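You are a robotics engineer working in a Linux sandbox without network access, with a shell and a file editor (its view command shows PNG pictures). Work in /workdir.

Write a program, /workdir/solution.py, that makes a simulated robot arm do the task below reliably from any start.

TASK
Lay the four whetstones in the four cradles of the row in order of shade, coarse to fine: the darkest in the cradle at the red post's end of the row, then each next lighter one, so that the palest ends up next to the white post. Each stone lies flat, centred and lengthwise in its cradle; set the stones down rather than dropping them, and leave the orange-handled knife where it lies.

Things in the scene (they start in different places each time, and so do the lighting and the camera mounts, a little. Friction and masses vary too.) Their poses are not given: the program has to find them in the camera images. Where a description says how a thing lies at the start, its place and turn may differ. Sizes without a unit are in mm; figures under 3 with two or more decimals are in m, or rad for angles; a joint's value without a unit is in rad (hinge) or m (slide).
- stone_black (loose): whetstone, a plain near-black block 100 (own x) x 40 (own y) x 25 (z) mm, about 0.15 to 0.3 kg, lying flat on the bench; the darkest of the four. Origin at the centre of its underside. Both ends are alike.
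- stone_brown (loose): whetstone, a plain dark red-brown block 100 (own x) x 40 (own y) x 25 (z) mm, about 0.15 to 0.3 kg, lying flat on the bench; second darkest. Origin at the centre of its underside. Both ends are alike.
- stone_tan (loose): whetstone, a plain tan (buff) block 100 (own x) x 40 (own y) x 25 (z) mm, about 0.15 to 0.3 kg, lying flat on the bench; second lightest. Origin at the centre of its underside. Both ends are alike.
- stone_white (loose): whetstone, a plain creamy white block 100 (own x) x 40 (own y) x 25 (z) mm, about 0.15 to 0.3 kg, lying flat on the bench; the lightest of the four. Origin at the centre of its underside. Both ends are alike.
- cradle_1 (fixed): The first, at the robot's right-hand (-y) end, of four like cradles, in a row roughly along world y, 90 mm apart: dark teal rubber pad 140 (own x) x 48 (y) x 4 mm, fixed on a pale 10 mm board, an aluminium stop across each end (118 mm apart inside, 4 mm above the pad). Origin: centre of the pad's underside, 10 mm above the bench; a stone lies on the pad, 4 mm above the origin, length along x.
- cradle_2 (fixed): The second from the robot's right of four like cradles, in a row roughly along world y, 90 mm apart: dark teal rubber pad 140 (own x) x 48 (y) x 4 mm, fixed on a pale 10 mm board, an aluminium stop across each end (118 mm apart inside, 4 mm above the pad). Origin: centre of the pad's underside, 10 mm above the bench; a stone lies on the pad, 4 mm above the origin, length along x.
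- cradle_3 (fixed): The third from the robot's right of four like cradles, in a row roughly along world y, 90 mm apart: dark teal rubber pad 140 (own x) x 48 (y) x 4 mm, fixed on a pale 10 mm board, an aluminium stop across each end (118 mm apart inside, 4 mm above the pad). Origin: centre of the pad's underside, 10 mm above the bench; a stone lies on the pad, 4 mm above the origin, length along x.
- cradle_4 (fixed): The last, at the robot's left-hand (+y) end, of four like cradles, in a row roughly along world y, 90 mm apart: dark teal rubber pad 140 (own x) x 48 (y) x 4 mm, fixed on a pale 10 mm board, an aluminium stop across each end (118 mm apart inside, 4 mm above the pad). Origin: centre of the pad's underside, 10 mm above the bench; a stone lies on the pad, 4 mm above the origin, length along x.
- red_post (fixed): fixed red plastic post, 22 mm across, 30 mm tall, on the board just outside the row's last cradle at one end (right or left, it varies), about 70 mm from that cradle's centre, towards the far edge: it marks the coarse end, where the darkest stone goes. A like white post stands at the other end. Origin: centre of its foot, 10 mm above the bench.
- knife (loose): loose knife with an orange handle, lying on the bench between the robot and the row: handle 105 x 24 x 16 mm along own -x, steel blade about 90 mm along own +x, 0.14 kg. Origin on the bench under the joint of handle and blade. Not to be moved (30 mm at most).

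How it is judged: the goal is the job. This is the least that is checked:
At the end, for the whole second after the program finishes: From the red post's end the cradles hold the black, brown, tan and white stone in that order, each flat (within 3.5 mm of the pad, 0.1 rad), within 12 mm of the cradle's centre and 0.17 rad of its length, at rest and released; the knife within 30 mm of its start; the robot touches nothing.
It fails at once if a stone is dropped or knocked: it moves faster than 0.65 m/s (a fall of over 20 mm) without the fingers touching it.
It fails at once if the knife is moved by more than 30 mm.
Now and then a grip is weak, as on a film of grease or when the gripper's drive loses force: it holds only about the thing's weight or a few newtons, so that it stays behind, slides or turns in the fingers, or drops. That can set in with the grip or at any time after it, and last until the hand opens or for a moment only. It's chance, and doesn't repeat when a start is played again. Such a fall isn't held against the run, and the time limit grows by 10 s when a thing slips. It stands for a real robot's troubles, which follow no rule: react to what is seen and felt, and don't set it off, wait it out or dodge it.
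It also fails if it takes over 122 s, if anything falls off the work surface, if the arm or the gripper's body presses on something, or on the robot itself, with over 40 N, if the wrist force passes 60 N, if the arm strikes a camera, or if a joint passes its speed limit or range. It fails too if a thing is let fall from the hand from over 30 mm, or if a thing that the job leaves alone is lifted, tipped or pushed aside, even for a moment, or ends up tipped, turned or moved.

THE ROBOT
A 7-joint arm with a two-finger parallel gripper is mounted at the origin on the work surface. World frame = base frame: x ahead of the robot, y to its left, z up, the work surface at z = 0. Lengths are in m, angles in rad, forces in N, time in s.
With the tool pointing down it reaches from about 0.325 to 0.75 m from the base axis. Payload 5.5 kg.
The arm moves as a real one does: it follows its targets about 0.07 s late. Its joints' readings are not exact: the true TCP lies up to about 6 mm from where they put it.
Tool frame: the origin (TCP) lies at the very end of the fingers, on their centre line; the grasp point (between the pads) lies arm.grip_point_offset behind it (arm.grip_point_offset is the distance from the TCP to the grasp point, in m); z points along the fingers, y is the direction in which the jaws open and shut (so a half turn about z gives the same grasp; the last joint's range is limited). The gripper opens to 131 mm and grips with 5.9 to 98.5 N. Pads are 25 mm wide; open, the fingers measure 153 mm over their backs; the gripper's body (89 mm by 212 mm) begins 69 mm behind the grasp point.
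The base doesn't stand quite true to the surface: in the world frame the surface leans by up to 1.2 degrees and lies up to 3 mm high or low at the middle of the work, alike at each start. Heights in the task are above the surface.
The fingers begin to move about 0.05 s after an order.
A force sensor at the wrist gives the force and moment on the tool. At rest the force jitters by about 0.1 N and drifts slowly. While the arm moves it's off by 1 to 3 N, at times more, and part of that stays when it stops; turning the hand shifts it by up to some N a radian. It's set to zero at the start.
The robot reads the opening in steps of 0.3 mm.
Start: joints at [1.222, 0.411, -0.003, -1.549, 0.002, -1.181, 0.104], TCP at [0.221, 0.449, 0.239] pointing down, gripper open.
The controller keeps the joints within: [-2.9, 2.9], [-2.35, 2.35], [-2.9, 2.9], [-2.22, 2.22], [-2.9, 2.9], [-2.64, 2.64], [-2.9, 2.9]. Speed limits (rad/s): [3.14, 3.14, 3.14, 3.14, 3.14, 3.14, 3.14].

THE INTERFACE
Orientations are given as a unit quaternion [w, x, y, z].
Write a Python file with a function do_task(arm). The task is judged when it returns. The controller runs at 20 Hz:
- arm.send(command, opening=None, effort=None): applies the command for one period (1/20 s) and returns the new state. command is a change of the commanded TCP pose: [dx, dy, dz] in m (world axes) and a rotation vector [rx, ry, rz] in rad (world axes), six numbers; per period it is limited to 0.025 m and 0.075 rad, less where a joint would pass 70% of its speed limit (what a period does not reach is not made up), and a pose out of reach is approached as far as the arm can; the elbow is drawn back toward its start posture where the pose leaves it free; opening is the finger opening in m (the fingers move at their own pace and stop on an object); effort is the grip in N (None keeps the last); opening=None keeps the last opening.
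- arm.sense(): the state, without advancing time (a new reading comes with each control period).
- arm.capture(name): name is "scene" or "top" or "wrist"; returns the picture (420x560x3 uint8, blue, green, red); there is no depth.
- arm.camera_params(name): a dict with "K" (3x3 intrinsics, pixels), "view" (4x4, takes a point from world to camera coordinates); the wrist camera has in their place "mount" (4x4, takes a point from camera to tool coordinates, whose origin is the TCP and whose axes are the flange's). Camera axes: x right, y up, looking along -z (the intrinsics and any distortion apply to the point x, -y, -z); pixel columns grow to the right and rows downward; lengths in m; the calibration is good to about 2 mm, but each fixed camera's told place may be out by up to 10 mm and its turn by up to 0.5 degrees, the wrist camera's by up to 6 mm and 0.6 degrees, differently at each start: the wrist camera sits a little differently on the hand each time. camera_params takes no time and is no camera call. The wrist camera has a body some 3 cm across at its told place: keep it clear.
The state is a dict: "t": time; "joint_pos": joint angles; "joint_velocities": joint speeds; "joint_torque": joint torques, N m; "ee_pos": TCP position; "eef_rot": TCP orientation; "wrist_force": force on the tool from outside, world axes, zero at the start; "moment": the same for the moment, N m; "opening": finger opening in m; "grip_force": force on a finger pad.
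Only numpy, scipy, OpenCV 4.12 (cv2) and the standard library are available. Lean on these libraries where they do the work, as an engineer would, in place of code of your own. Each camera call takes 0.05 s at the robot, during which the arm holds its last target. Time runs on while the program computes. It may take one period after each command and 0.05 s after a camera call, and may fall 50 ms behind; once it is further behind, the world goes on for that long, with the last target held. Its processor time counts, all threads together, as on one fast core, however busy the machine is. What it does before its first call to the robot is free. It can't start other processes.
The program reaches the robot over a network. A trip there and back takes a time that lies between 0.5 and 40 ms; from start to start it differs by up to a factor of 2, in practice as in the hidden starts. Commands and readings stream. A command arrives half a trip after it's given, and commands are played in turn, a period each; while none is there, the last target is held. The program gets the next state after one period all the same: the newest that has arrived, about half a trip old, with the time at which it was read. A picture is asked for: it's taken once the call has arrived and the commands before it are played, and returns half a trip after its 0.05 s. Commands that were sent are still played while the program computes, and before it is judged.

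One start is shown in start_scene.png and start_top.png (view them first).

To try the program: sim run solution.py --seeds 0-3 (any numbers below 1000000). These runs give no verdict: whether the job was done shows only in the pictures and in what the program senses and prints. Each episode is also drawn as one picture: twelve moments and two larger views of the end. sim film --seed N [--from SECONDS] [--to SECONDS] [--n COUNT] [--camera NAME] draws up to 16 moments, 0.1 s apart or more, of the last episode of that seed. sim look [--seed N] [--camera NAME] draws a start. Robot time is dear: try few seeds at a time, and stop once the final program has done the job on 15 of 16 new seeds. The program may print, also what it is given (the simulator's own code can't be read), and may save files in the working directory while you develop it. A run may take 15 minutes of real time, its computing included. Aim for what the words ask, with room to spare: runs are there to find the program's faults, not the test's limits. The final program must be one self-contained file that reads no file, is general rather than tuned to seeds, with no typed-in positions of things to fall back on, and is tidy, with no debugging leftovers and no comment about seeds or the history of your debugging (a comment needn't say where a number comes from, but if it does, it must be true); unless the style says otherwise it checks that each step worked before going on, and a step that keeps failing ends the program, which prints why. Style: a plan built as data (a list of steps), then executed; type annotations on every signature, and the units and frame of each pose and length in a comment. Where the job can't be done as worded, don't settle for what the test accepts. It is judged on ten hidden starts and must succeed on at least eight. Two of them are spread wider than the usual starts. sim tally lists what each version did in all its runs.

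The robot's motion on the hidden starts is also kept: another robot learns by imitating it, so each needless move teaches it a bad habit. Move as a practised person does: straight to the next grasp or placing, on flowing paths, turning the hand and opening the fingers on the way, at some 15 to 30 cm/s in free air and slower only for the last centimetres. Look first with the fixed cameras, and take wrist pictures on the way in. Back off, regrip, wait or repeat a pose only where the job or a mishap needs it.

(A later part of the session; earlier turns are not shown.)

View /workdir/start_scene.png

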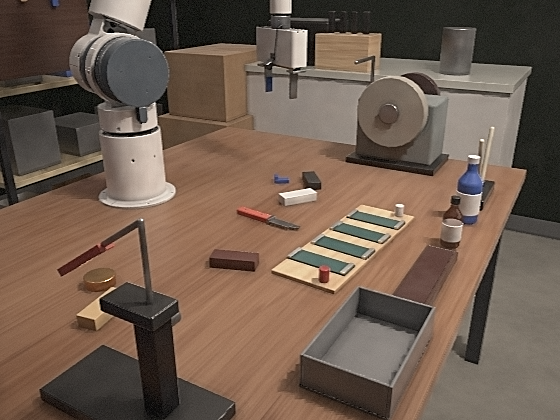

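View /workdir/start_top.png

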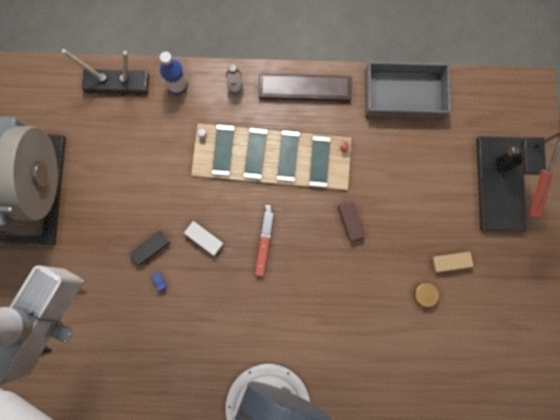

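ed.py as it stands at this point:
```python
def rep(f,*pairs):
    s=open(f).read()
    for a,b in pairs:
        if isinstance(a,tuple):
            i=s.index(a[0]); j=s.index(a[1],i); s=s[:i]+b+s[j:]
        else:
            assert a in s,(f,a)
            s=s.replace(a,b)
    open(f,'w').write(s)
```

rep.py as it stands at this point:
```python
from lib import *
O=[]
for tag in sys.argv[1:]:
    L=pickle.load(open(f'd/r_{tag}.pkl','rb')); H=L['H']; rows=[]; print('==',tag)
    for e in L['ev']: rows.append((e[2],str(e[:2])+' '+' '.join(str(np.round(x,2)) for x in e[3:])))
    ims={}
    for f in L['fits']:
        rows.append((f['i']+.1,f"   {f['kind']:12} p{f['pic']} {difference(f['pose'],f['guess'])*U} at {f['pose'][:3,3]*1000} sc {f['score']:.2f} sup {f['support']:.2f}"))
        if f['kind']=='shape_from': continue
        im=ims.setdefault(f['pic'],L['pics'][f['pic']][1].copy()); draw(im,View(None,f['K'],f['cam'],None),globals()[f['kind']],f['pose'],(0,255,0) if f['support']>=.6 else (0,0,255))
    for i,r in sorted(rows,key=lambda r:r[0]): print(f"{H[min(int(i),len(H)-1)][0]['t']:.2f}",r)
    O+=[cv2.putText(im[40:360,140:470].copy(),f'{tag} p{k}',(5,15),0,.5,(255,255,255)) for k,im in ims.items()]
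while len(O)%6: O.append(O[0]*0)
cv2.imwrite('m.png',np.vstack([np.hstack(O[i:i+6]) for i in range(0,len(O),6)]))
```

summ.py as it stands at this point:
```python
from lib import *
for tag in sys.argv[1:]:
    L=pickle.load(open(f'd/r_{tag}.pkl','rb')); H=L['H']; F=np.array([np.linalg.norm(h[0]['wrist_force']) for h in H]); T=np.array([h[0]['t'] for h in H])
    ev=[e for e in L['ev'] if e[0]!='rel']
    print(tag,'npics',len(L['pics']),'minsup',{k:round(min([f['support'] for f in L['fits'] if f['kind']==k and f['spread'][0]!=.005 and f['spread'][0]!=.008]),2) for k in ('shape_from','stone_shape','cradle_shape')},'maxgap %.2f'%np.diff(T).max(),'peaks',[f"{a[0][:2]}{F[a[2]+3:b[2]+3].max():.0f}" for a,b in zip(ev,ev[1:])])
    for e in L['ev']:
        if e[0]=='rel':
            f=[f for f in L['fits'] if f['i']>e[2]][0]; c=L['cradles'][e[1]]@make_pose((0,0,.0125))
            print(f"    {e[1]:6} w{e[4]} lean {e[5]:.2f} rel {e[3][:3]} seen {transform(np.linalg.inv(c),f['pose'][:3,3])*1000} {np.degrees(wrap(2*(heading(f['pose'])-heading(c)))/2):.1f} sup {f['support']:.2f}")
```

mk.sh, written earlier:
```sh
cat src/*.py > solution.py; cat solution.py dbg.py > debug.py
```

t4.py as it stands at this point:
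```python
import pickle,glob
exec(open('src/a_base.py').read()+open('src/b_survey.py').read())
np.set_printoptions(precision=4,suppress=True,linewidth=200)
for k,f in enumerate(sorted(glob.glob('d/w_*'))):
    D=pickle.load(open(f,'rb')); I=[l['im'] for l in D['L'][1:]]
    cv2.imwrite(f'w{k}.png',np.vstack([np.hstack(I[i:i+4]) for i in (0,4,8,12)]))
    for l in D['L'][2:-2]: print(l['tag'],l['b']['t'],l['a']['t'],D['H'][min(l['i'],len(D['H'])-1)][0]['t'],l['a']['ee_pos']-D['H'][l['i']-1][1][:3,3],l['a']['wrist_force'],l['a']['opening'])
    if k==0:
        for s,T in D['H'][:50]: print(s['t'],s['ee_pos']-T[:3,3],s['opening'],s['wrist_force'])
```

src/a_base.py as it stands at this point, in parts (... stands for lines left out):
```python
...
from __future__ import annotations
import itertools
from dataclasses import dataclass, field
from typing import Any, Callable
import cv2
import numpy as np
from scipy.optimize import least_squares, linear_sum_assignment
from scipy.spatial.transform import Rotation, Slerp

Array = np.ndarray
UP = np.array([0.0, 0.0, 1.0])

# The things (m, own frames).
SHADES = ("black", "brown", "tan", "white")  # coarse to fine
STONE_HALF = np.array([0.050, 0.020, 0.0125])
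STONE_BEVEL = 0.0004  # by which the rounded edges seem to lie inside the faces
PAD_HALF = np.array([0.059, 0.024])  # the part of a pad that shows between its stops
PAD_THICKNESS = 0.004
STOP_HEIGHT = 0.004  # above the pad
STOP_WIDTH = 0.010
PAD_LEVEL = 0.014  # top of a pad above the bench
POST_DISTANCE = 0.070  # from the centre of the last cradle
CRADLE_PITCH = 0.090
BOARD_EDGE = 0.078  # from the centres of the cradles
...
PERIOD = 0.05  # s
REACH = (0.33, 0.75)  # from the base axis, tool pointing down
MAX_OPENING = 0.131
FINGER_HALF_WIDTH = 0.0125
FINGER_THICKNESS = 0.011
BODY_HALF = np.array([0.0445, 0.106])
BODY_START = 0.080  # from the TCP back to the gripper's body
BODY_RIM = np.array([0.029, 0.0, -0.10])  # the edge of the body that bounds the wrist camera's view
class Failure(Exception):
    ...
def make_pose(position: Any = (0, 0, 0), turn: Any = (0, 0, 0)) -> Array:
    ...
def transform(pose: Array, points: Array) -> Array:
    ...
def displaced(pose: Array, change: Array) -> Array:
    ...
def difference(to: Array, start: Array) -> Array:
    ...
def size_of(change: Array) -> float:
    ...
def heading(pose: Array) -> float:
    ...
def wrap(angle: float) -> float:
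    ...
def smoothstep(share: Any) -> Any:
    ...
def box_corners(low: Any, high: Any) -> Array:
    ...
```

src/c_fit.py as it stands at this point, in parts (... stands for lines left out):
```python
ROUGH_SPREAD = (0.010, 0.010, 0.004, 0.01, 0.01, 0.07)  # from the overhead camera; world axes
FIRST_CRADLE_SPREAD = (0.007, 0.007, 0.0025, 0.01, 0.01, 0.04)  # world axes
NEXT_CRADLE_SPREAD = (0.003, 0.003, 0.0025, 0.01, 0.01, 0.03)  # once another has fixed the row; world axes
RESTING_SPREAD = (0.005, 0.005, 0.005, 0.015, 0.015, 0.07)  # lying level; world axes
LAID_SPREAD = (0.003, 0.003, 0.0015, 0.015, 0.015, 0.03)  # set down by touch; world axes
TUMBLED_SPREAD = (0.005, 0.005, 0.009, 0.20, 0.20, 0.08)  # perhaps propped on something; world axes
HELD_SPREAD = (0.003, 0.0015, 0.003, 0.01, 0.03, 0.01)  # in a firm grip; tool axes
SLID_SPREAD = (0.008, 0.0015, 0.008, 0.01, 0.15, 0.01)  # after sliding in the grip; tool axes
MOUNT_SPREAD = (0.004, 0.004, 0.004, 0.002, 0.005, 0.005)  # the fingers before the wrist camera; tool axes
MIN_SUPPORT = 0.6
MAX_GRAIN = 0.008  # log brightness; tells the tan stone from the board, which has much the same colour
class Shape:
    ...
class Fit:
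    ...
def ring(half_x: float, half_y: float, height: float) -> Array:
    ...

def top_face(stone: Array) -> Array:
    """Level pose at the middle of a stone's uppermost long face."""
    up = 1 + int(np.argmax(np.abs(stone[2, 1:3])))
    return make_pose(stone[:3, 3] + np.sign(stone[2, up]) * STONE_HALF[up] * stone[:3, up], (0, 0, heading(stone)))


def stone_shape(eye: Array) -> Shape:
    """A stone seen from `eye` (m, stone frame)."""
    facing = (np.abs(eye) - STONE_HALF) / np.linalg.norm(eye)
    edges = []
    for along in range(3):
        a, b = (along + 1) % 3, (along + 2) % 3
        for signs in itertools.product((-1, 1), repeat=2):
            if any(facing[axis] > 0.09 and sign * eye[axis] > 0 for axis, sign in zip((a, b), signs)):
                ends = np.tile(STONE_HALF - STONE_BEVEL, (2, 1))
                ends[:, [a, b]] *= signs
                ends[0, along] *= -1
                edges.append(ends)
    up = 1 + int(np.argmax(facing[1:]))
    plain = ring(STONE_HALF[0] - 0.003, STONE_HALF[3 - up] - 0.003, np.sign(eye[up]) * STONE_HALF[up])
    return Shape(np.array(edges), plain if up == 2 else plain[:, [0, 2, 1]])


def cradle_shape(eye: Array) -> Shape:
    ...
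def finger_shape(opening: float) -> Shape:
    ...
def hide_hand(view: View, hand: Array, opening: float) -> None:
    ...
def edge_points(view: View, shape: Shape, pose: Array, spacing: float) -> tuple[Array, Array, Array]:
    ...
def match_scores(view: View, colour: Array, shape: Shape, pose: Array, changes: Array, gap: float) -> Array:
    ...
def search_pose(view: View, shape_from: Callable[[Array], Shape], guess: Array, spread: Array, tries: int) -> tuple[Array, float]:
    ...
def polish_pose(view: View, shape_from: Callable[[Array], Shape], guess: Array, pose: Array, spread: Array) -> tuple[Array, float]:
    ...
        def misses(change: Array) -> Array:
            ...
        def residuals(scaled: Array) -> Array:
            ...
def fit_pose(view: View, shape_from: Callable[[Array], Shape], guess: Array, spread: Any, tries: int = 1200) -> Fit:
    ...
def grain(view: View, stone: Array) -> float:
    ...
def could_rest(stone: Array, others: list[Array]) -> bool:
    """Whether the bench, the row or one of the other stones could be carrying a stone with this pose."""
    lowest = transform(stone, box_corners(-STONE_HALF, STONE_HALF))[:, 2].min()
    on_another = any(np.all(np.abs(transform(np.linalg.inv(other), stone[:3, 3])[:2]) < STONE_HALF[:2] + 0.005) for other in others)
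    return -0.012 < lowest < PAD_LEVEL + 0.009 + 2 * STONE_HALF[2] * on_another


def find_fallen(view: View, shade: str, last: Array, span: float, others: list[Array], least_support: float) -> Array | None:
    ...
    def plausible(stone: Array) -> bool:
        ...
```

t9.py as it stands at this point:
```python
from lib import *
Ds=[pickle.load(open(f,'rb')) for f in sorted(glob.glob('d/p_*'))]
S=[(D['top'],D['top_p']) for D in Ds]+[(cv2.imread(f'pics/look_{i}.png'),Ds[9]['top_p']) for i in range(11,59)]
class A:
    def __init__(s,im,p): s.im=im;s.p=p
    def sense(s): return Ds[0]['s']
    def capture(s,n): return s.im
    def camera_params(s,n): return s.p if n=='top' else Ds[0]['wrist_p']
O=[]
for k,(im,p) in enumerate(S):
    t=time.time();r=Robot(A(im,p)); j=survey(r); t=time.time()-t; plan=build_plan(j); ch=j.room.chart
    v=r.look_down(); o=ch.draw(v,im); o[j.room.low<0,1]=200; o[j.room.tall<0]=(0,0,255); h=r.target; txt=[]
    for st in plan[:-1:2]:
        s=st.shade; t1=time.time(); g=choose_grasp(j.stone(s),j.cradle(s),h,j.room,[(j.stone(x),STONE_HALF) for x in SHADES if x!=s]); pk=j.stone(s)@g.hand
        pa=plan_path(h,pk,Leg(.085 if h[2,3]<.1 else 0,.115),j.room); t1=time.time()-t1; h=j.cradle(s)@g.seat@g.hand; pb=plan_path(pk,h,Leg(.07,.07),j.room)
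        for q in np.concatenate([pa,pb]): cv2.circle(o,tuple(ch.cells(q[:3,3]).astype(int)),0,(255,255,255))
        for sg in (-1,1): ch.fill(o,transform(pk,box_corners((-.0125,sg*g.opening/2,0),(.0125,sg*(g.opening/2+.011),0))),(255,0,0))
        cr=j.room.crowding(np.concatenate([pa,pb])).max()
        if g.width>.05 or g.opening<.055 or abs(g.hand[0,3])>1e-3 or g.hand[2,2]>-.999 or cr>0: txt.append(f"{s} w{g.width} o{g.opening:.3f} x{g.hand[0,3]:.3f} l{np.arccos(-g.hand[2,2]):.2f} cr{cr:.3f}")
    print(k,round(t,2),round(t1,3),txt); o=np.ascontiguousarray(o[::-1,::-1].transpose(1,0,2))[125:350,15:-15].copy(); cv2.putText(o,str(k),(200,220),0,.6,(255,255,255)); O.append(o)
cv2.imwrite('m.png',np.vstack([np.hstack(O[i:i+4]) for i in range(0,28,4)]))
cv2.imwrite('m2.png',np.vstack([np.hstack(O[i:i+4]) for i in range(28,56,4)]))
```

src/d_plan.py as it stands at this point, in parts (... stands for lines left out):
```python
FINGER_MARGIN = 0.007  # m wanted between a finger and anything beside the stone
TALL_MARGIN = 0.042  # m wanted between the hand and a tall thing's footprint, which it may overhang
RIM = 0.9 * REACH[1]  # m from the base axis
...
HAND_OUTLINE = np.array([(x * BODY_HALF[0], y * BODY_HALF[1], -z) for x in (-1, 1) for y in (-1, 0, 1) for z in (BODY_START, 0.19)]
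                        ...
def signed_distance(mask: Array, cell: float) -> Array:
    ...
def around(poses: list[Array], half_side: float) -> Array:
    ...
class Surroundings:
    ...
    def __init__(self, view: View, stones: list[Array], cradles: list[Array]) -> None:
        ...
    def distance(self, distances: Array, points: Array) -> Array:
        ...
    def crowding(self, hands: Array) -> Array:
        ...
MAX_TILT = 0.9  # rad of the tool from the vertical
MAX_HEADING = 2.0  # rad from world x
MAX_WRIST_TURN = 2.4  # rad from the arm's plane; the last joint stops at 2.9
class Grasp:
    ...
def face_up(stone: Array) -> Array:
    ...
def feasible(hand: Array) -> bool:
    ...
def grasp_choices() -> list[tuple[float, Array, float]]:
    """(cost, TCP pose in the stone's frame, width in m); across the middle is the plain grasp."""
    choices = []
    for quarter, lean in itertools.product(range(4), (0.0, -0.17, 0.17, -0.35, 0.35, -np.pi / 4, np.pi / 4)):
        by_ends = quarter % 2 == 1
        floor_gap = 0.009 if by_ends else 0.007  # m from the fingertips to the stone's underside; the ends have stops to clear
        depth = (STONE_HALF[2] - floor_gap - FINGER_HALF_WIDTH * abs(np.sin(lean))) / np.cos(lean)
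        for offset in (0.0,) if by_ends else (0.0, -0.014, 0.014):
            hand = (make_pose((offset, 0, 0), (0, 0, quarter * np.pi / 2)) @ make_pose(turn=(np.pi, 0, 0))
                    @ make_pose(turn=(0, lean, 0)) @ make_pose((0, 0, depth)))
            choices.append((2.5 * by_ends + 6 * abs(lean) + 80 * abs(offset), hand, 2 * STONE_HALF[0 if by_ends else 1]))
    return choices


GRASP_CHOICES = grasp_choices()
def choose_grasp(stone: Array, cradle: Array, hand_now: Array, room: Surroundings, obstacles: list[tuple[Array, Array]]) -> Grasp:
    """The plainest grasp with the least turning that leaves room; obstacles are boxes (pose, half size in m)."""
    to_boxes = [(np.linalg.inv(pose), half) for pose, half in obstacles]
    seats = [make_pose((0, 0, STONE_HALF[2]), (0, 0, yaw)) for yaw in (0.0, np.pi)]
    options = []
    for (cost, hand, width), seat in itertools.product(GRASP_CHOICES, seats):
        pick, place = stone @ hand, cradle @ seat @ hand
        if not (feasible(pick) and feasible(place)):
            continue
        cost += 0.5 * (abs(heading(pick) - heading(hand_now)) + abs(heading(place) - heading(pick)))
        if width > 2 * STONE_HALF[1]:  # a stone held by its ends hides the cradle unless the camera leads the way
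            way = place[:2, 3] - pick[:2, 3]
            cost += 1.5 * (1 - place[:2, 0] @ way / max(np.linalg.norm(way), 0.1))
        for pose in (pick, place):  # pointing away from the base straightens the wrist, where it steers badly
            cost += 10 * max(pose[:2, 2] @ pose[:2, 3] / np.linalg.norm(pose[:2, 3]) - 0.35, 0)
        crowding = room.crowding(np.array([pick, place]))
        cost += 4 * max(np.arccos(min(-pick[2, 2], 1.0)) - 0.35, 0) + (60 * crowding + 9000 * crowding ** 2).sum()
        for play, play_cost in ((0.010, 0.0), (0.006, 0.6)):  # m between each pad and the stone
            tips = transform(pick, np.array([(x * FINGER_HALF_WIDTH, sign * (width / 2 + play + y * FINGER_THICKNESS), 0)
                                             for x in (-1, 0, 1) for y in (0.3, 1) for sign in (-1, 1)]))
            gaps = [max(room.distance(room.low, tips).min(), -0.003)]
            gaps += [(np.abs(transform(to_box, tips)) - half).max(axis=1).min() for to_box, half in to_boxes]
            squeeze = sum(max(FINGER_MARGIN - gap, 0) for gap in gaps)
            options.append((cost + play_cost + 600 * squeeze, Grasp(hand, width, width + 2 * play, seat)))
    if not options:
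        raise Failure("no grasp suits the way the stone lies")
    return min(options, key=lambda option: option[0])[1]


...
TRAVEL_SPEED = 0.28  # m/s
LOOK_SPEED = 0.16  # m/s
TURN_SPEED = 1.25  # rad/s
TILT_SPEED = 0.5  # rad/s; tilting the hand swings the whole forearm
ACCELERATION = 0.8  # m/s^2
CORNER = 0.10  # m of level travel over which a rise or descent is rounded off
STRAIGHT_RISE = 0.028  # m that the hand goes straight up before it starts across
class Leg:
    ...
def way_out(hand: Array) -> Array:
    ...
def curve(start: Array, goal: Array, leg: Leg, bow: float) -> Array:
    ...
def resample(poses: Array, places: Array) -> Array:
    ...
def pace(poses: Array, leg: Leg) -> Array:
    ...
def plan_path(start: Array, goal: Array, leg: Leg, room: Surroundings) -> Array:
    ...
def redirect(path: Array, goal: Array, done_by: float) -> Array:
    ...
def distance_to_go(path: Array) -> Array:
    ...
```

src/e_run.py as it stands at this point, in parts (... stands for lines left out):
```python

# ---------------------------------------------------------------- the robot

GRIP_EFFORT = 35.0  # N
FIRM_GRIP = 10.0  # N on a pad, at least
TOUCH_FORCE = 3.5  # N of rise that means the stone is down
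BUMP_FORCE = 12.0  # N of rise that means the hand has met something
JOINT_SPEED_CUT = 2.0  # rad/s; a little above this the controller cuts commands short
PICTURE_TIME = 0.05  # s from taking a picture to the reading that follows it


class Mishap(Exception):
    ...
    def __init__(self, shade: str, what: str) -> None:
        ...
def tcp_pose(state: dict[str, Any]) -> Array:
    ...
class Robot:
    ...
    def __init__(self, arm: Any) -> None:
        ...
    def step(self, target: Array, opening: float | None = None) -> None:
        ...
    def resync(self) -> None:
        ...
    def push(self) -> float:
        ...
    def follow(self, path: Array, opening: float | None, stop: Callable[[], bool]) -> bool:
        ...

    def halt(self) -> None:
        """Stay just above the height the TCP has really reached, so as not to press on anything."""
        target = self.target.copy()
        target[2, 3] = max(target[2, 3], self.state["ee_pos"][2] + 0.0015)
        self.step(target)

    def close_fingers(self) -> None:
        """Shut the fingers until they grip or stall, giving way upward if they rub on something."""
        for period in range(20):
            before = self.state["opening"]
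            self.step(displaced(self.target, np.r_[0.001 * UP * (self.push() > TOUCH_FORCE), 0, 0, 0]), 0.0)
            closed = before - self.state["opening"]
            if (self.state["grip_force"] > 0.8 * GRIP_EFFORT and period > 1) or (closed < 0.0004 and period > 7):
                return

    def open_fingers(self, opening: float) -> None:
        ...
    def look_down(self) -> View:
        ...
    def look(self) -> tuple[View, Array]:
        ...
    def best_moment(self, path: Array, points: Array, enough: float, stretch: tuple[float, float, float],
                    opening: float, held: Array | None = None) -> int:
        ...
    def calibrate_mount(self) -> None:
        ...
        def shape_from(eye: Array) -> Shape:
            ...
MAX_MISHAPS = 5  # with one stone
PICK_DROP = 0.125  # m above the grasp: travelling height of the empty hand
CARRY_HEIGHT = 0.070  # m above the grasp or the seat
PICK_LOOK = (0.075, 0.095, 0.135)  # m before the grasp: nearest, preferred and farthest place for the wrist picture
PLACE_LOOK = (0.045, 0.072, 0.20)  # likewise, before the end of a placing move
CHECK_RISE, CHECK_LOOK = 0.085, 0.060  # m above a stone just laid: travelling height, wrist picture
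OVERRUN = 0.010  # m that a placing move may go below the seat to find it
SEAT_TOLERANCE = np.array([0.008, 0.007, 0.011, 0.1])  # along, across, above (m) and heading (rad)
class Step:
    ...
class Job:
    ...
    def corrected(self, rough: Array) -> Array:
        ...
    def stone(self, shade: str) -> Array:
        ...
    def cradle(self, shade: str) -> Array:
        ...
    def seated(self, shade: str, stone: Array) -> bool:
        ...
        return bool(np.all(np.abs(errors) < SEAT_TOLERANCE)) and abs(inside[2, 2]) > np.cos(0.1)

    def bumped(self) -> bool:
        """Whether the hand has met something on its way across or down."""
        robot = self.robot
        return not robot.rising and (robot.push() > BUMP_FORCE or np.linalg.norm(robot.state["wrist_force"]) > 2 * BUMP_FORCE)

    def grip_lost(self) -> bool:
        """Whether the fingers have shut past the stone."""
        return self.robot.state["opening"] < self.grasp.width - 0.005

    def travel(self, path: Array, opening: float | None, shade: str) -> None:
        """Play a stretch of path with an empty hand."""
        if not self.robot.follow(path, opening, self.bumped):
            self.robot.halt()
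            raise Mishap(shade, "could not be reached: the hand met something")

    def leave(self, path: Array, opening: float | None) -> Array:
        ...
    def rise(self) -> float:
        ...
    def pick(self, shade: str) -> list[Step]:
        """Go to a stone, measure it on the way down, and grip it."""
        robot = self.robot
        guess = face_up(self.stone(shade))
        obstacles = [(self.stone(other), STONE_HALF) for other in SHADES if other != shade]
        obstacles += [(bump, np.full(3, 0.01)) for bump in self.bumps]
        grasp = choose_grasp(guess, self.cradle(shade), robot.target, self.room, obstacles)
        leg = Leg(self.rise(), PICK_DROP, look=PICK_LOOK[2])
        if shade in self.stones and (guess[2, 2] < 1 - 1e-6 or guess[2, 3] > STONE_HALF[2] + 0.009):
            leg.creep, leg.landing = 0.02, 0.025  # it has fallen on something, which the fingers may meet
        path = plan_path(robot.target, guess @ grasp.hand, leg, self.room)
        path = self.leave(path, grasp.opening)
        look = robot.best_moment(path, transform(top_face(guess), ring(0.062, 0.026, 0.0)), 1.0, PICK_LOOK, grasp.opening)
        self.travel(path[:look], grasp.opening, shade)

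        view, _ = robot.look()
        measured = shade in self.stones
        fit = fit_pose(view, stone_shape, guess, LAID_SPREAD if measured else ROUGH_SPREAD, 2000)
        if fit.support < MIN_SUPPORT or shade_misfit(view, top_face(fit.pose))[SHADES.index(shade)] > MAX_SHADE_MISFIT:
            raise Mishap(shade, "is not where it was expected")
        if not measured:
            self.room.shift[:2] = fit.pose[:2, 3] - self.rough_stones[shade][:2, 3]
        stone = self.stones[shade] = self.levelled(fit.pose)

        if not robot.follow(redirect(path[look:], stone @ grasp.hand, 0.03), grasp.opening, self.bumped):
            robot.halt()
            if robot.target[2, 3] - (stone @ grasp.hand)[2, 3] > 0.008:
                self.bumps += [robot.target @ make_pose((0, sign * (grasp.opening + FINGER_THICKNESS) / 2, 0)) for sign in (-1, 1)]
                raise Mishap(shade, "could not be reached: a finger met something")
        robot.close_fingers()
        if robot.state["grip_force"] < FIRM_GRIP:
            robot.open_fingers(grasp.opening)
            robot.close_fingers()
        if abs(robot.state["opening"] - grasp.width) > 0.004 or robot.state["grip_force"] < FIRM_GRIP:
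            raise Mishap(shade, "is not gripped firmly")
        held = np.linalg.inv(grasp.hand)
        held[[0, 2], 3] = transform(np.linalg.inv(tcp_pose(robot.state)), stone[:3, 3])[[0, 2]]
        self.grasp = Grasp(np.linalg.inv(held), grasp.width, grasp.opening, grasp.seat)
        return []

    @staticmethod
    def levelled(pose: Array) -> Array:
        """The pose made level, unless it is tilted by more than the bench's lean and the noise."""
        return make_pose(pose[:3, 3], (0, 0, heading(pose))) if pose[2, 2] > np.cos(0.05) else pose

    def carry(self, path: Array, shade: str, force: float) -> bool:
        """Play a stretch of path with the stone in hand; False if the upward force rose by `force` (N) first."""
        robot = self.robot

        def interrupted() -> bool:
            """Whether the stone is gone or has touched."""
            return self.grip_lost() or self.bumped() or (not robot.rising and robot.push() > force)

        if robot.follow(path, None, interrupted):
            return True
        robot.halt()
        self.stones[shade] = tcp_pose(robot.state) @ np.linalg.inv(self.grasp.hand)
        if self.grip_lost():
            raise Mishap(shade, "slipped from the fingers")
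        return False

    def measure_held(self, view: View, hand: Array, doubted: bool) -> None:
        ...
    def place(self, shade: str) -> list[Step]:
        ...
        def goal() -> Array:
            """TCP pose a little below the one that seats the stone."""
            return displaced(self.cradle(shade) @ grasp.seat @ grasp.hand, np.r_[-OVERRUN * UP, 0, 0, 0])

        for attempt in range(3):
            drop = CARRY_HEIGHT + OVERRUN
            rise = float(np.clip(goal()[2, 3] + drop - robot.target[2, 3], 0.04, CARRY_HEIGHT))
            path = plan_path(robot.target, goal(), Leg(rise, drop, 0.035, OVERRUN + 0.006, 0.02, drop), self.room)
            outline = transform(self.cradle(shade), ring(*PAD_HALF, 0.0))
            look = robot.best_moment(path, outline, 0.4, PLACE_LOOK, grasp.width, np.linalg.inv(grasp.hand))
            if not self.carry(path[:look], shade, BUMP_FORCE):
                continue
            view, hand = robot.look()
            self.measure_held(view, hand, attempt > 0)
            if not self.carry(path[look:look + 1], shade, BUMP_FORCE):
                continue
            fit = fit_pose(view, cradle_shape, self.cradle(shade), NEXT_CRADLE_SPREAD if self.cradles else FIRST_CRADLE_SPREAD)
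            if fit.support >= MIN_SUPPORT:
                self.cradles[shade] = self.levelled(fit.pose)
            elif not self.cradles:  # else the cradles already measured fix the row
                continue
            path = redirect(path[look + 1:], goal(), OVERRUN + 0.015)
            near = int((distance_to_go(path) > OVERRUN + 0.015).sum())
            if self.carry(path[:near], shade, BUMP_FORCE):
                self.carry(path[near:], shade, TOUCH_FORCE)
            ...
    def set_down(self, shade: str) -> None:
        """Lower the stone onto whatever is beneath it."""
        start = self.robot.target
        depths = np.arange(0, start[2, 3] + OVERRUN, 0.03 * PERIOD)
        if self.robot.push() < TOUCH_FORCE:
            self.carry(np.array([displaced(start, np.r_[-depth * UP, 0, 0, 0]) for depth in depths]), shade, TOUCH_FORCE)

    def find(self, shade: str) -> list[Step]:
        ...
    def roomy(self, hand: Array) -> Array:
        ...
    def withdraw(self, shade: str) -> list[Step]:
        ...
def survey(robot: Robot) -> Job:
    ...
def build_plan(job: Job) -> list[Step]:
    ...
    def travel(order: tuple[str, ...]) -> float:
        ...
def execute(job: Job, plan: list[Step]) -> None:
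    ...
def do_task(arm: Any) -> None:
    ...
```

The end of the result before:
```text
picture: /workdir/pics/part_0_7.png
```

```bash
cd /workdir; python3 - <<'E'
from ed import rep
rep('src/a_base.py',("STONE_BEVEL = 0.0004  # by which the rounded edges seem to lie inside the faces\n",""))
rep('src/c_fit.py',("STONE_HALF - STONE_BEVEL","STONE_HALF"),
("    lowest = transform(stone, box_corners(-STONE_HALF, STONE_HALF))[:, 2].min()\n",""),("-0.012 < lowest <","-0.012 < lowest_point(stone) <"),
("def stone_shape(",'''def lowest_point(stone: Array) -> float:
    """World height (m) of a stone's lowest corner."""
    return float(stone[2, 3] - np.abs(stone[2, :3]) @ STONE_HALF)


def stone_shape('''))
rep('src/d_plan.py',("0.009 if by_ends else 0.007","0.010 if by_ends else 0.0085"),
("            gaps = [max(room.distance(room.low, tips).min(), -0.003)]\n","""            beside, above = room.distance(room.low, tips), tips[:, 2] - PAD_LEVEL - STOP_HEIGHT
            gaps = [np.maximum(beside, np.maximum(above, -0.003 if level else -np.inf)).min(), tips[:, 2].min() - floor]
"""),
("    seats = [","    floor, level = lowest_point(stone), abs(stone[2, 2]) > 0.99\n    seats = ["),
)
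rep('src/d_plan.py',("np.maximum(beside, np.maximum(above, -0.003 if level else -np.inf)).min()","np.maximum(beside, above).min()"),("floor, level = lowest_point(stone), abs(stone[2, 2]) > 0.99","floor = lowest_point(stone)"))
rep('src/e_run.py',
(("    def halt(","    def close_fingers"),'''    def back_off(self) -> None:
        """Return to the last target before a touch, so as not to press on anything."""
        self.step(self.recent[0])

'''),
("robot.halt()\n        self.stones[shade] = tcp_pose(robot.state) @ np.linalg.inv(self.grasp.hand)\n        if self.grip_lost():\n            raise Mishap(shade, \"slipped from the fingers\")\n",
 "self.stones[shade] = tcp_pose(robot.state) @ np.linalg.inv(self.grasp.hand)\n        if self.grip_lost():\n            robot.coast()\n            raise Mishap(shade, \"slipped from the fingers\")\n        robot.back_off()\n"),
("robot.halt()","robot.back_off()"),
("    def close_fingers",'''    def coast(self) -> None:
        """Come to rest smoothly, unless the hand is on its way down."""
        change = difference(self.recent[-1], self.recent[-2])
        change[2] = max(change[2], 0.0)
        for share in (0.6, 0.25):
            self.step(displaced(self.target, share * change))

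    def close_fingers'''),
("Come to rest smoothly, unless the hand is on its way down.","Come to rest smoothly, without going any lower."),
("until they grip or stall, giving way upward if they rub on something.","until they grip or stall, easing upward so that they do not press the stone on the bench."),
("            self.step(displaced(self.target, np.r_[0.001 * UP * (self.push() > TOUCH_FORCE), 0, 0, 0]), 0.0)\n","            ease = 0.001 if self.push() > TOUCH_FORCE else 0.0004 if period < 3 else 0.0  # m\n            self.step(displaced(self.target, np.r_[ease * UP, 0, 0, 0]), 0.0)\n"),
('''        if not robot.follow(redirect(path[look:], stone @ grasp.hand, 0.03), grasp.opening, self.bumped):
''','''        path = redirect(path[look:], stone @ grasp.hand, 0.03)
        near = int((distance_to_go(path) > 0.02).sum())
        if not (robot.follow(path[:near], grasp.opening, self.bumped) and robot.follow(path[near:], grasp.opening, self.touched)):
'''),
("    def grip_lost(",'''    def touched(self) -> bool:
        """Whether the hand, coming down slowly, has touched something."""
        return self.robot.push() > TOUCH_FORCE or self.bumped()

    def grip_lost('''),
("def carry(self, path: Array, shade: str, force: float) -> bool:","def carry(self, path: Array, shade: str, contact: Callable[[], bool]) -> bool:"),
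("False if the upward force rose by `force` (N) first.","False if `contact` cut it short."),
("self.grip_lost() or self.bumped() or (not robot.rising and robot.push() > force)","self.grip_lost() or contact()"),
("shade, BUMP_FORCE)","shade, self.bumped)"),("shade, TOUCH_FORCE)","shade, self.touched)"),
("TOUCH_FORCE = 3.5  # N of rise that means the stone is down","TOUCH_FORCE = 4.0  # N of rise that means a touch, when moving slowly"),
("leg.creep, leg.landing = 0.02, 0.025","leg.creep, leg.landing = 0.02, 0.02"),
("0.03 * PERIOD)","0.02 * PERIOD)"),
("@ grasp.hand)[2, 3] > 0.008","@ grasp.hand)[2, 3] > 0.009"),
)
E
sed -i 's/,shade,12)/,shade,self.bumped)/' odd.py
python3 t9.py | grep -v '\[\]'; sh mk.sh; (cat debug.py; sed "s/SCEN/['stop','roll','side','diag']/" odd.py) > odd2.py; (sim run odd2.py --seeds 7) | tee out.txt; python3 summ.py $(awk '$1=="log"{print $2}' out.txt)
```

```text
1 0.22 0.008 ['brown w0.04 o0.060 x-0.000 l0.17 cr0.002']
3 0.25 0.008 ['brown w0.04 o0.060 x0.014 l0.00 cr0.018', 'white w0.04 o0.060 x0.000 l0.17 cr0.000']
11 0.25 0.01 ['tan w0.04 o0.060 x0.000 l0.00 cr0.006']
14 0.24 0.008 ['brown w0.1 o0.120 x0.000 l0.17 cr0.000']
16 0.25 0.011 ['white w0.1 o0.120 x0.000 l0.35 cr0.004']
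18 0.26 0.013 ['tan w0.04 o0.060 x-0.000 l0.35 cr0.003']
20 0.24 0.011 ['white w0.04 o0.060 x0.000 l0.00 cr0.007']
22 0.25 0.008 ['black w0.04 o0.060 x-0.000 l0.35 cr0.000']
24 0.24 0.008 ['brown w0.04 o0.060 x0.000 l0.17 cr0.002']
28 0.22 0.01 ['brown w0.04 o0.060 x-0.014 l0.35 cr0.006']
31 0.22 0.007 ['black w0.04 o0.060 x-0.000 l0.35 cr0.000', 'tan w0.1 o0.120 x-0.000 l0.00 cr0.004']
32 0.22 0.008 ['black w0.1 o0.120 x0.000 l0.35 cr0.000']
33 0.22 0.007 ['brown w0.04 o0.060 x0.000 l0.17 cr0.000']
36 0.25 0.011 ['white w0.1 o0.120 x-0.000 l0.00 cr0.000']
42 0.26 0.008 ['white w0.1 o0.120 x-0.000 l0.17 cr0.000']
44 0.24 0.01 ['brown w0.04 o0.060 x0.000 l0.17 cr0.000', 'tan w0.1 o0.120 x0.000 l0.00 cr0.005']
46 0.26 0.011 ['brown w0.04 o0.060 x0.000 l0.17 cr0.001']
55 0.25 0.008 ['brown w0.04 o0.060 x0.000 l0.00 cr0.005']
seed 7: ran (63.17 s, 2.58 s of it while the program computed)
  peaks (forces smoothed over 0.04 s; joint_speed as a share of its limit): {'wrist_N': 26.2, 'joint_speed': 0.7}
  printed:
    log 4481877
    8.2 s: the white stone was put down: stop
    22.1 s: the brown stone was put down: roll
    36.5 s: the black stone was put down: side
    54.3 s: the tan stone was put down: diag
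    All four stones were seen to lie in their cradles.
seed 7 drawn, picture: /workdir/pics/film_29_7.png
1 run
4481877 npics 22 minsup {'shape_from': 0.87, 'stone_shape': 0.73, 'cradle_shape': 0.67} maxgap 0.75 peaks ['pi24', 'fi3', 'pi4', 'pl7', 'pi18', 'fi3', 'pi27', 'pl11', 'pi14', 'fi3', 'pi5', 'pl13', 'pi24', 'fi4', 'pi12', 'pl16']
    white  w0.04 lean 0.00 rel [ 1.3 -1.4  6.3] seen [ 1.2 -2.   3.8] 0.6 sup 1.00
    brown  w0.04 lean 0.17 rel [ 0.3 -1.6  4.5] seen [ 1.3 -0.9  3.1] 0.7 sup 0.98
    black  w0.1 lean 0.79 rel [-2.3  1.3  1.2] seen [-2.4  0.4 -1.2] 0.7 sup 0.85
    tan    w0.1 lean 0.00 rel [ 0.2 -1.  -1.6] seen [ 0.2 -1.3 -2.6] -0.2 sup 0.89
```

View /workdir/pics/film_29_7.png

```bash
cd /workdir; cat src/e_run.py | sed -n '125,$p'
```

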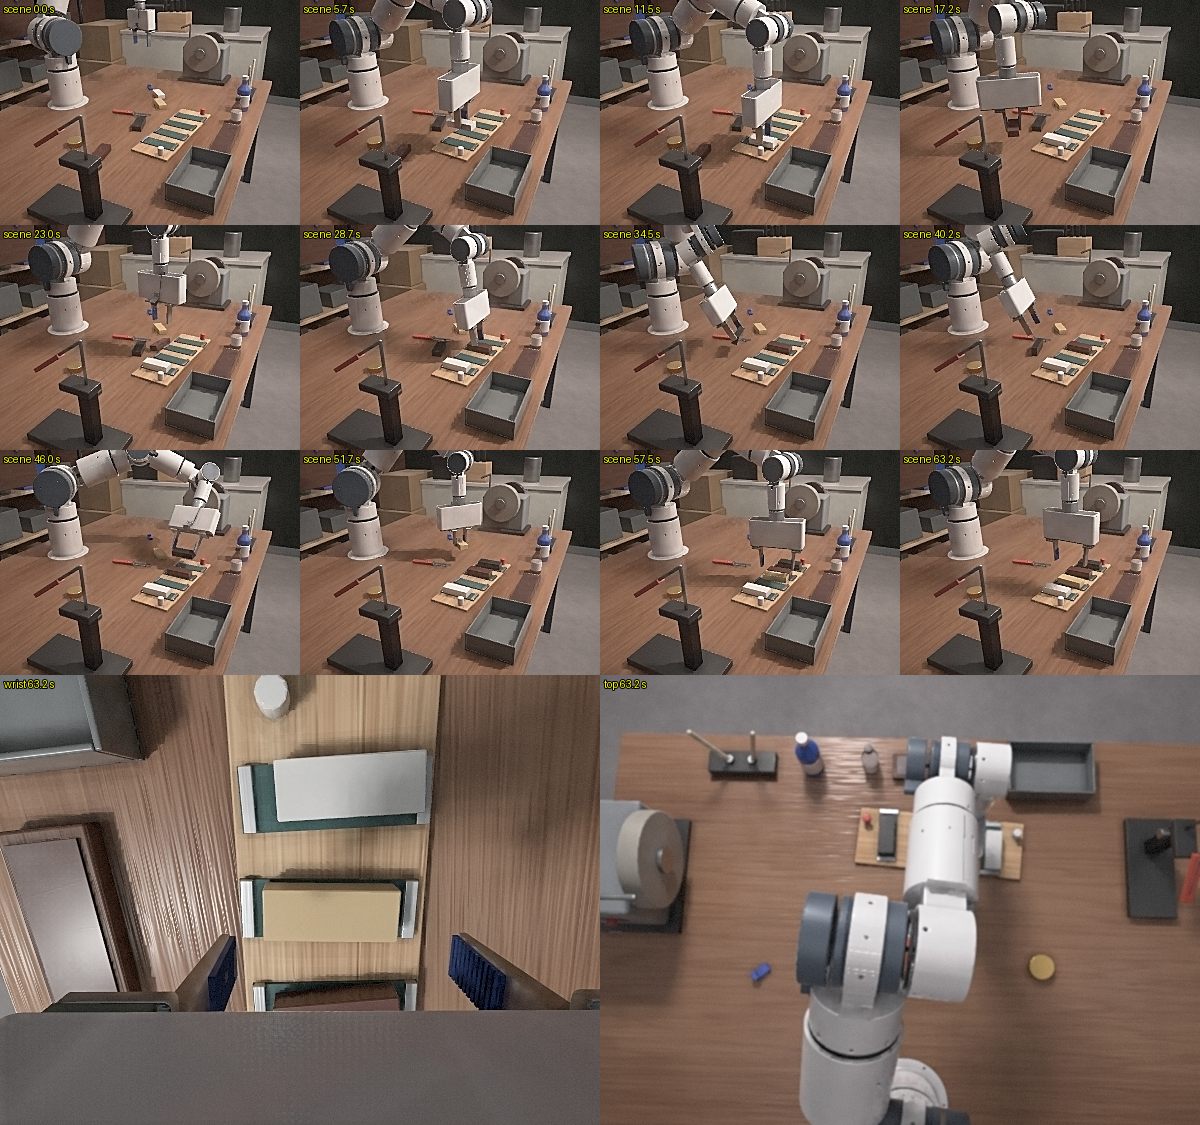

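```text
        hide_hand(view, hand, self.state["opening"])
        return view, hand

    def best_moment(self, path: Array, points: Array, enough: float, stretch: tuple[float, float, float],
                    opening: float, held: Array | None = None) -> int:
        """How many poses of a path to play before a wrist picture that shows `enough` (a share) of these world points.

        `stretch` is the nearest, the preferred and the farthest distance (m) from the path's end;
        `opening` (m) and `held` (a stone's pose in the tool frame) tell what is in the camera's way.
        """
        blank = View(np.zeros(0), self.intrinsics, self.mount, np.ones(self.picture_size, np.float32))
        hide_hand(blank, np.eye(4), opening)
        if held is not None:
            blank.hide(transform(held, box_corners(-STONE_HALF - 0.002, STONE_HALF + 0.002)))
        to_go = distance_to_go(path)
        options = []
        for count in range(int((to_go > stretch[2]).sum()), max(int((to_go > stretch[0]).sum()), 1) + 1):
            lagging = max(count - 2, 0)  # the arm is about a period behind its target
            share = sample(blank.clear, blank.pixels(transform(np.linalg.inv(path[lagging]), points))).mean()
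            options.append((min(round(float(share), 2), enough), -abs(to_go[lagging] - stretch[1]), count))
        return max(options)[2]

    def calibrate_mount(self) -> None:
        """Correct the wrist camera's told place by where it sees the finger pads."""
        view = make_view(self.arm.capture("wrist"), self.intrinsics, self.mount)
        self.picture_size = view.clear.shape
        pads = finger_shape(self.state["opening"])

        def shape_from(eye: Array) -> Shape:
            """The pads look alike from anywhere the camera may sit."""
            return pads

        fit = fit_pose(view, shape_from, np.eye(4), MOUNT_SPREAD)
        if fit.support < 0.4:
            raise Failure("the wrist camera does not see the fingers where they should be")
        self.mount = np.linalg.inv(fit.pose) @ self.mount


# ---------------------------------------------------------------- the job

MAX_MISHAPS = 5  # with one stone
PICK_DROP = 0.125  # m above the grasp: travelling height of the empty hand
CARRY_HEIGHT = 0.070  # m above the grasp or the seat
PICK_LOOK = (0.075, 0.095, 0.135)  # m before the grasp: nearest, preferred and farthest place for the wrist picture
PLACE_LOOK = (0.045, 0.072, 0.20)  # likewise, before the end of a placing move
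CHECK_RISE, CHECK_LOOK = 0.085, 0.060  # m above a stone just laid: travelling height, wrist picture
OVERRUN = 0.010  # m that a placing move may go below the seat to find it
SEAT_TOLERANCE = np.array([0.008, 0.007, 0.011, 0.1])  # along, across, above (m) and heading (rad)


@dataclass
class Step:
    """One entry of the plan."""
    action: str  # "find", "pick", "place" or "withdraw"
    shade: str = ""


@dataclass
class Job:
    """What is known of the scene, and the steps that change it."""
    robot: Robot
    room: Surroundings
    rough_stones: dict[str, Array]  # from the overhead camera
    rough_cradles: dict[str, Array]  # by the shade that belongs there
    stones: dict[str, Array] = field(default_factory=dict)  # from the wrist camera, or as last handled
    cradles: dict[str, Array] = field(default_factory=dict)
    grasp: Grasp | None = None  # the one in use
    laid: list[str] = field(default_factory=list)  # seen to lie right
    unchecked: str = ""  # just laid, to be looked at on the way up
    bumps: list[Array] = field(default_factory=list)  # poses where a fingertip may have met something

    def corrected(self, rough: Array) -> Array:
        """A pose from the overhead camera, less that camera's error as far as it is known."""
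        return displaced(rough, np.r_[self.room.shift, 0, 0, 0])

    def stone(self, shade: str) -> Array:
        """Best known pose of a stone."""
        return self.stones.get(shade, self.corrected(self.rough_stones[shade]))

    def cradle(self, shade: str) -> Array:
        """Best known pose of a stone's cradle."""
        if shade in self.cradles:
            return self.cradles[shade]
        if not self.cradles:
            return self.corrected(self.rough_cradles[shade])
        shifts = [pose[:2, 3] - self.rough_cradles[other][:2, 3] for other, pose in self.cradles.items()]
        return displaced(self.rough_cradles[shade], np.r_[np.mean(shifts, axis=0), 0, 0, 0, 0])

    def seated(self, shade: str, stone: Array) -> bool:
        """Whether a stone with this pose lies flat, centred and lengthwise in its cradle."""
        inside = np.linalg.inv(self.cradle(shade)) @ stone
        errors = np.r_[inside[:3, 3] - [0, 0, STONE_HALF[2]], wrap(2 * heading(inside)) / 2]
        return bool(np.all(np.abs(errors) < SEAT_TOLERANCE)) and abs(inside[2, 2]) > np.cos(0.1)

    def bumped(self) -> bool:
        """Whether the hand has met something on its way across or down."""
        robot = self.robot
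        return not robot.rising and (robot.push() > BUMP_FORCE or np.linalg.norm(robot.state["wrist_force"]) > 2 * BUMP_FORCE)

    def touched(self) -> bool:
        """Whether the hand, coming down slowly, has touched something."""
        return self.robot.push() > TOUCH_FORCE or self.bumped()

    def grip_lost(self) -> bool:
        """Whether the fingers have shut past the stone."""
        return self.robot.state["opening"] < self.grasp.width - 0.005

    def travel(self, path: Array, opening: float | None, shade: str) -> None:
        """Play a stretch of path with an empty hand."""
        if not self.robot.follow(path, opening, self.bumped):
            self.robot.back_off()
            raise Mishap(shade, "could not be reached: the hand met something")

    def leave(self, path: Array, opening: float | None) -> Array:
        """Rise along a path from a stone just laid, check it on the way, and return the rest of the path."""
        shade, self.unchecked = self.unchecked, ""
        if not shade:
            return path
        heights = path[:, 2, 3] - self.robot.target[2, 3]
        clear, look = (int(np.argmax(heights > min(height, heights.max() - 1e-4))) + 1 for height in (0.025, CHECK_LOOK))
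        self.travel(path[:clear], None, shade)
        self.travel(path[clear:look], opening, shade)
        fit = fit_pose(self.robot.look()[0], stone_shape, self.stone(shade), LAID_SPREAD)
        if fit.support < MIN_SUPPORT or not self.seated(shade, fit.pose):
            raise Mishap(shade, "does not lie right in its cradle")
        self.stones[shade] = fit.pose
        self.laid.append(shade)
        return path[look:]

    def rise(self) -> float:
        """How far (m) the empty hand goes up before it travels."""
        return CHECK_RISE if self.unchecked else max(0.0, CHECK_RISE - self.robot.target[2, 3])

    def pick(self, shade: str) -> list[Step]:
        """Go to a stone, measure it on the way down, and grip it."""
        robot = self.robot
        guess = face_up(self.stone(shade))
        obstacles = [(self.stone(other), STONE_HALF) for other in SHADES if other != shade]
        obstacles += [(bump, np.full(3, 0.01)) for bump in self.bumps]
        grasp = choose_grasp(guess, self.cradle(shade), robot.target, self.room, obstacles)
        leg = Leg(self.rise(), PICK_DROP, look=PICK_LOOK[2])
        if shade in self.stones and (guess[2, 2] < 1 - 1e-6 or guess[2, 3] > STONE_HALF[2] + 0.009):
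            leg.creep, leg.landing = 0.02, 0.02  # it has fallen on something, which the fingers may meet
        path = plan_path(robot.target, guess @ grasp.hand, leg, self.room)
        path = self.leave(path, grasp.opening)
        look = robot.best_moment(path, transform(top_face(guess), ring(0.062, 0.026, 0.0)), 1.0, PICK_LOOK, grasp.opening)
        self.travel(path[:look], grasp.opening, shade)

        view, _ = robot.look()
        measured = shade in self.stones
        fit = fit_pose(view, stone_shape, guess, LAID_SPREAD if measured else ROUGH_SPREAD, 2000)
        if fit.support < MIN_SUPPORT or shade_misfit(view, top_face(fit.pose))[SHADES.index(shade)] > MAX_SHADE_MISFIT:
            raise Mishap(shade, "is not where it was expected")
        if not measured:
            self.room.shift[:2] = fit.pose[:2, 3] - self.rough_stones[shade][:2, 3]
        stone = self.stones[shade] = self.levelled(fit.pose)

        path = redirect(path[look:], stone @ grasp.hand, 0.03)
        near = int((distance_to_go(path) > 0.02).sum())
        if not (robot.follow(path[:near], grasp.opening, self.bumped) and robot.follow(path[near:], grasp.opening, self.touched)):
            robot.back_off()
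            if robot.target[2, 3] - (stone @ grasp.hand)[2, 3] > 0.009:
                self.bumps += [robot.target @ make_pose((0, sign * (grasp.opening + FINGER_THICKNESS) / 2, 0)) for sign in (-1, 1)]
                raise Mishap(shade, "could not be reached: a finger met something")
        robot.close_fingers()
        if robot.state["grip_force"] < FIRM_GRIP:
            robot.open_fingers(grasp.opening)
            robot.close_fingers()
        if abs(robot.state["opening"] - grasp.width) > 0.004 or robot.state["grip_force"] < FIRM_GRIP:
            raise Mishap(shade, "is not gripped firmly")
        held = np.linalg.inv(grasp.hand)
        held[[0, 2], 3] = transform(np.linalg.inv(tcp_pose(robot.state)), stone[:3, 3])[[0, 2]]
        self.grasp = Grasp(np.linalg.inv(held), grasp.width, grasp.opening, grasp.seat)
        return []

    @staticmethod
    def levelled(pose: Array) -> Array:
        """The pose made level, unless it is tilted by more than the bench's lean and the noise."""
        return make_pose(pose[:3, 3], (0, 0, heading(pose))) if pose[2, 2] > np.cos(0.05) else pose

    def carry(self, path: Array, shade: str, contact: Callable[[], bool]) -> bool:
        """Play a stretch of path with the stone in hand; False if `contact` cut it short."""
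        robot = self.robot

        def interrupted() -> bool:
            """Whether the stone is gone or has touched."""
            return self.grip_lost() or contact()

        if robot.follow(path, None, interrupted):
            return True
        self.stones[shade] = tcp_pose(robot.state) @ np.linalg.inv(self.grasp.hand)
        if self.grip_lost():
            robot.coast()
            raise Mishap(shade, "slipped from the fingers")
        robot.back_off()
        return False

    def measure_held(self, view: View, hand: Array, doubted: bool) -> None:
        """Update the grasp from where the wrist picture, taken at this TCP pose, shows the stone."""
        own = View(view.colour, view.intrinsics, self.robot.mount, view.clear)
        held = np.linalg.inv(self.grasp.hand)
        firm = slid = fit_pose(own, stone_shape, held, HELD_SPREAD, 400)
        if doubted or firm.support < MIN_SUPPORT:
            fits = [fit_pose(own, stone_shape, displaced(held, np.array([0, 0, 0.003, 0, turn, 0])), SLID_SPREAD)
                    for turn in (0.0, -0.3, 0.3, -0.6, 0.6)]
            slid = max(fits, key=lambda fit: fit.score + 0.5 * fit.support)
        if slid.support >= max(0.7, firm.support + 0.15):
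            held = slid.pose
        elif firm.support >= MIN_SUPPORT:
            held = displaced(held, np.r_[firm.pose[:3, 3] - held[:3, 3], 0, 0, 0])
        self.grasp.hand = np.linalg.inv(held)
        view.hide(transform(hand @ held, box_corners(-STONE_HALF - 0.0015, STONE_HALF + 0.0015)))

    def place(self, shade: str) -> list[Step]:
        """Carry the stone to its cradle, measure both on the way down, set it down by touch and let go."""
        robot, grasp = self.robot, self.grasp

        def goal() -> Array:
            """TCP pose a little below the one that seats the stone."""
            return displaced(self.cradle(shade) @ grasp.seat @ grasp.hand, np.r_[-OVERRUN * UP, 0, 0, 0])

        for attempt in range(3):
            drop = CARRY_HEIGHT + OVERRUN
            rise = float(np.clip(goal()[2, 3] + drop - robot.target[2, 3], 0.04, CARRY_HEIGHT))
            path = plan_path(robot.target, goal(), Leg(rise, drop, 0.035, OVERRUN + 0.006, 0.02, drop), self.room)
            outline = transform(self.cradle(shade), ring(*PAD_HALF, 0.0))
            look = robot.best_moment(path, outline, 0.4, PLACE_LOOK, grasp.width, np.linalg.inv(grasp.hand))
            if not self.carry(path[:look], shade, self.bumped):
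                continue
            view, hand = robot.look()
            self.measure_held(view, hand, attempt > 0)
            if not self.carry(path[look:look + 1], shade, self.bumped):
                continue
            fit = fit_pose(view, cradle_shape, self.cradle(shade), NEXT_CRADLE_SPREAD if self.cradles else FIRST_CRADLE_SPREAD)
            if fit.support >= MIN_SUPPORT:
                self.cradles[shade] = self.levelled(fit.pose)
            elif not self.cradles:  # else the cradles already measured fix the row
                continue
            path = redirect(path[look + 1:], goal(), OVERRUN + 0.015)
            near = int((distance_to_go(path) > OVERRUN + 0.015).sum())
            if self.carry(path[:near], shade, self.bumped):
                self.carry(path[near:], shade, self.touched)
            if robot.state["ee_pos"][2] - goal()[2, 3] < OVERRUN + 0.014:
                break
        else:
            self.set_down(shade)
        self.stones[shade] = tcp_pose(robot.state) @ np.linalg.inv(grasp.hand)
        robot.open_fingers(grasp.width + 0.016)
        self.unchecked = shade
        return []

    def set_down(self, shade: str) -> None:
        """Lower the stone onto whatever is beneath it."""
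        start = self.robot.target
        depths = np.arange(0, start[2, 3] + OVERRUN, 0.02 * PERIOD)
        if self.robot.push() < TOUCH_FORCE:
            self.carry(np.array([displaced(start, np.r_[-depth * UP, 0, 0, 0]) for depth in depths]), shade, self.touched)

    def find(self, shade: str) -> list[Step]:
        """Look for a stone near where it was lost; return the steps for it and for any stone it has knocked."""
        robot = self.robot
        near = self.stone(shade)[:3, 3]
        opening = max(robot.state["opening"], 2 * STONE_HALF[1] + 0.02)
        if robot.shut and robot.state["opening"] > 2 * STONE_HALF[2] - 0.003 and robot.state["grip_force"] > 0:
            opening = min(robot.state["opening"] + 0.016, MAX_OPENING)
            robot.open_fingers(opening)
        others = [self.stone(other) for other in SHADES if other != shade]
        for height, back, span, support in ((0.135, 0.02, 0.10, 0.75), (0.22, 0.07, 0.20, MIN_SUPPORT)):
            facing = make_pose((near[0], near[1], height), (0, 0, heading(robot.target))) @ make_pose((-back, 0, 0), (np.pi, 0, 0))
            viewpoint = self.roomy(facing)
            self.travel(plan_path(robot.target, viewpoint, Leg(self.rise(), 0.0, landing=0.1), self.room), opening, shade)
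            view, _ = robot.look()
            stone = find_fallen(view, shade, self.stone(shade), span, others, support)
            if stone is not None:
                break
        else:
            raise Mishap(shade, "is nowhere to be seen")
        self.stones[shade] = self.levelled(face_up(stone))
        steps = []
        if self.cradles and self.seated(shade, stone):
            self.laid.append(shade)
        else:
            steps += [Step("pick", shade), Step("place", shade)]
        for other in [other for other in self.laid if other != shade]:
            if np.linalg.norm(self.stone(other)[:2, 3] - stone[:2, 3]) < 0.13:
                view.hide(transform(stone, box_corners(-STONE_HALF, STONE_HALF)))
                fit = fit_pose(view, stone_shape, self.stone(other), LAID_SPREAD)
                if fit.support < MIN_SUPPORT or not self.seated(other, fit.pose):
                    self.laid.remove(other)
                    steps.append(Step("find", other))
        return steps

    def roomy(self, hand: Array) -> Array:
        """The TCP pose, drawn towards the middle of the reach until nothing crowds it."""
        towards = np.r_[np.mean(REACH) - hand[0, 3], -hand[1, 3], 0, 0, 0, 0]
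        for share in np.arange(0, 0.5, 0.04):
            moved = displaced(hand, share * towards)
            if self.room.crowding(moved[None])[0] == 0 and REACH[0] + 0.02 < np.hypot(*moved[:2, 3]) < REACH[1] - 0.03:
                break
        return moved

    def withdraw(self, shade: str) -> list[Step]:
        """Lift the hand clear of the last stone."""
        start = self.robot.target
        if self.rise() > 0:
            goal = displaced(start, np.r_[self.rise() * way_out(start), 0, 0, 0])
            path = plan_path(start, goal, Leg(0.0, 0.0, landing=TRAVEL_SPEED), self.room)
            last = self.unchecked
            self.travel(self.leave(path, None), None, last)
        return []


def survey(robot: Robot) -> Job:
    """Find the cradles, the stones and the clutter from overhead."""
    view = robot.look_down()
    cradles = find_cradles(view)
    stones = find_stones(view, cradles)
    spread = np.array([0.003, 0.003, 0.0005, 0.002, 0.002, 0.07])  # m, rad; world axes
    cradles = [polish_pose(view, cradle_shape, pose, pose, spread)[0] for pose in cradles]
    stones = {shade: polish_pose(view, stone_shape, pose, pose, spread)[0] for shade, pose in stones.items()}
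    return Job(robot, Surroundings(view, list(stones.values()), cradles), stones, dict(zip(SHADES, cradles)))


def build_plan(job: Job) -> list[Step]:
    """Pick and place each stone, in the order with the least travel."""

    def travel(order: tuple[str, ...]) -> float:
        """Level distance (m) that the hand covers."""
        stops = [job.robot.target] + [pose for shade in order for pose in (job.stone(shade), job.cradle(shade))]
        return float(np.linalg.norm(np.diff(np.array(stops)[:, :2, 3], axis=0), axis=1).sum())

    order = min(itertools.permutations(SHADES), key=travel)
    return [Step(action, shade) for shade in order for action in ("pick", "place")] + [Step("withdraw")]


def execute(job: Job, plan: list[Step]) -> None:
    """Carry out the steps; after a mishap, that stone's steps start again with finding it."""
    actions = {"find": job.find, "pick": job.pick, "place": job.place, "withdraw": job.withdraw}
    mishaps = dict.fromkeys(SHADES, 0)
    while plan:
        try:
            plan = actions[plan[0].action](plan[0].shade) + plan[1:]
        except Mishap as mishap:
            print(f"{job.robot.state['t']:.1f} s: {mishap}")
            mishaps[mishap.shade] += 1
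            if mishaps[mishap.shade] >= MAX_MISHAPS:
                raise Failure(f"{MAX_MISHAPS} tries have failed; last, {mishap}") from mishap
            plan = [Step("find", mishap.shade)] + [step for step in plan if step.shade != mishap.shade]


def do_task(arm: Any) -> None:
    """Lay the whetstones in their cradles, coarse to fine from the red post."""
    cv2.setNumThreads(1)
    try:
        robot = Robot(arm)
        job = survey(robot)
        robot.calibrate_mount()
        execute(job, build_plan(job))
    except Failure as failure:
        print(f"Stopped: {failure}.")
    else:
        print("All four stones were seen to lie in their cradles.")
```

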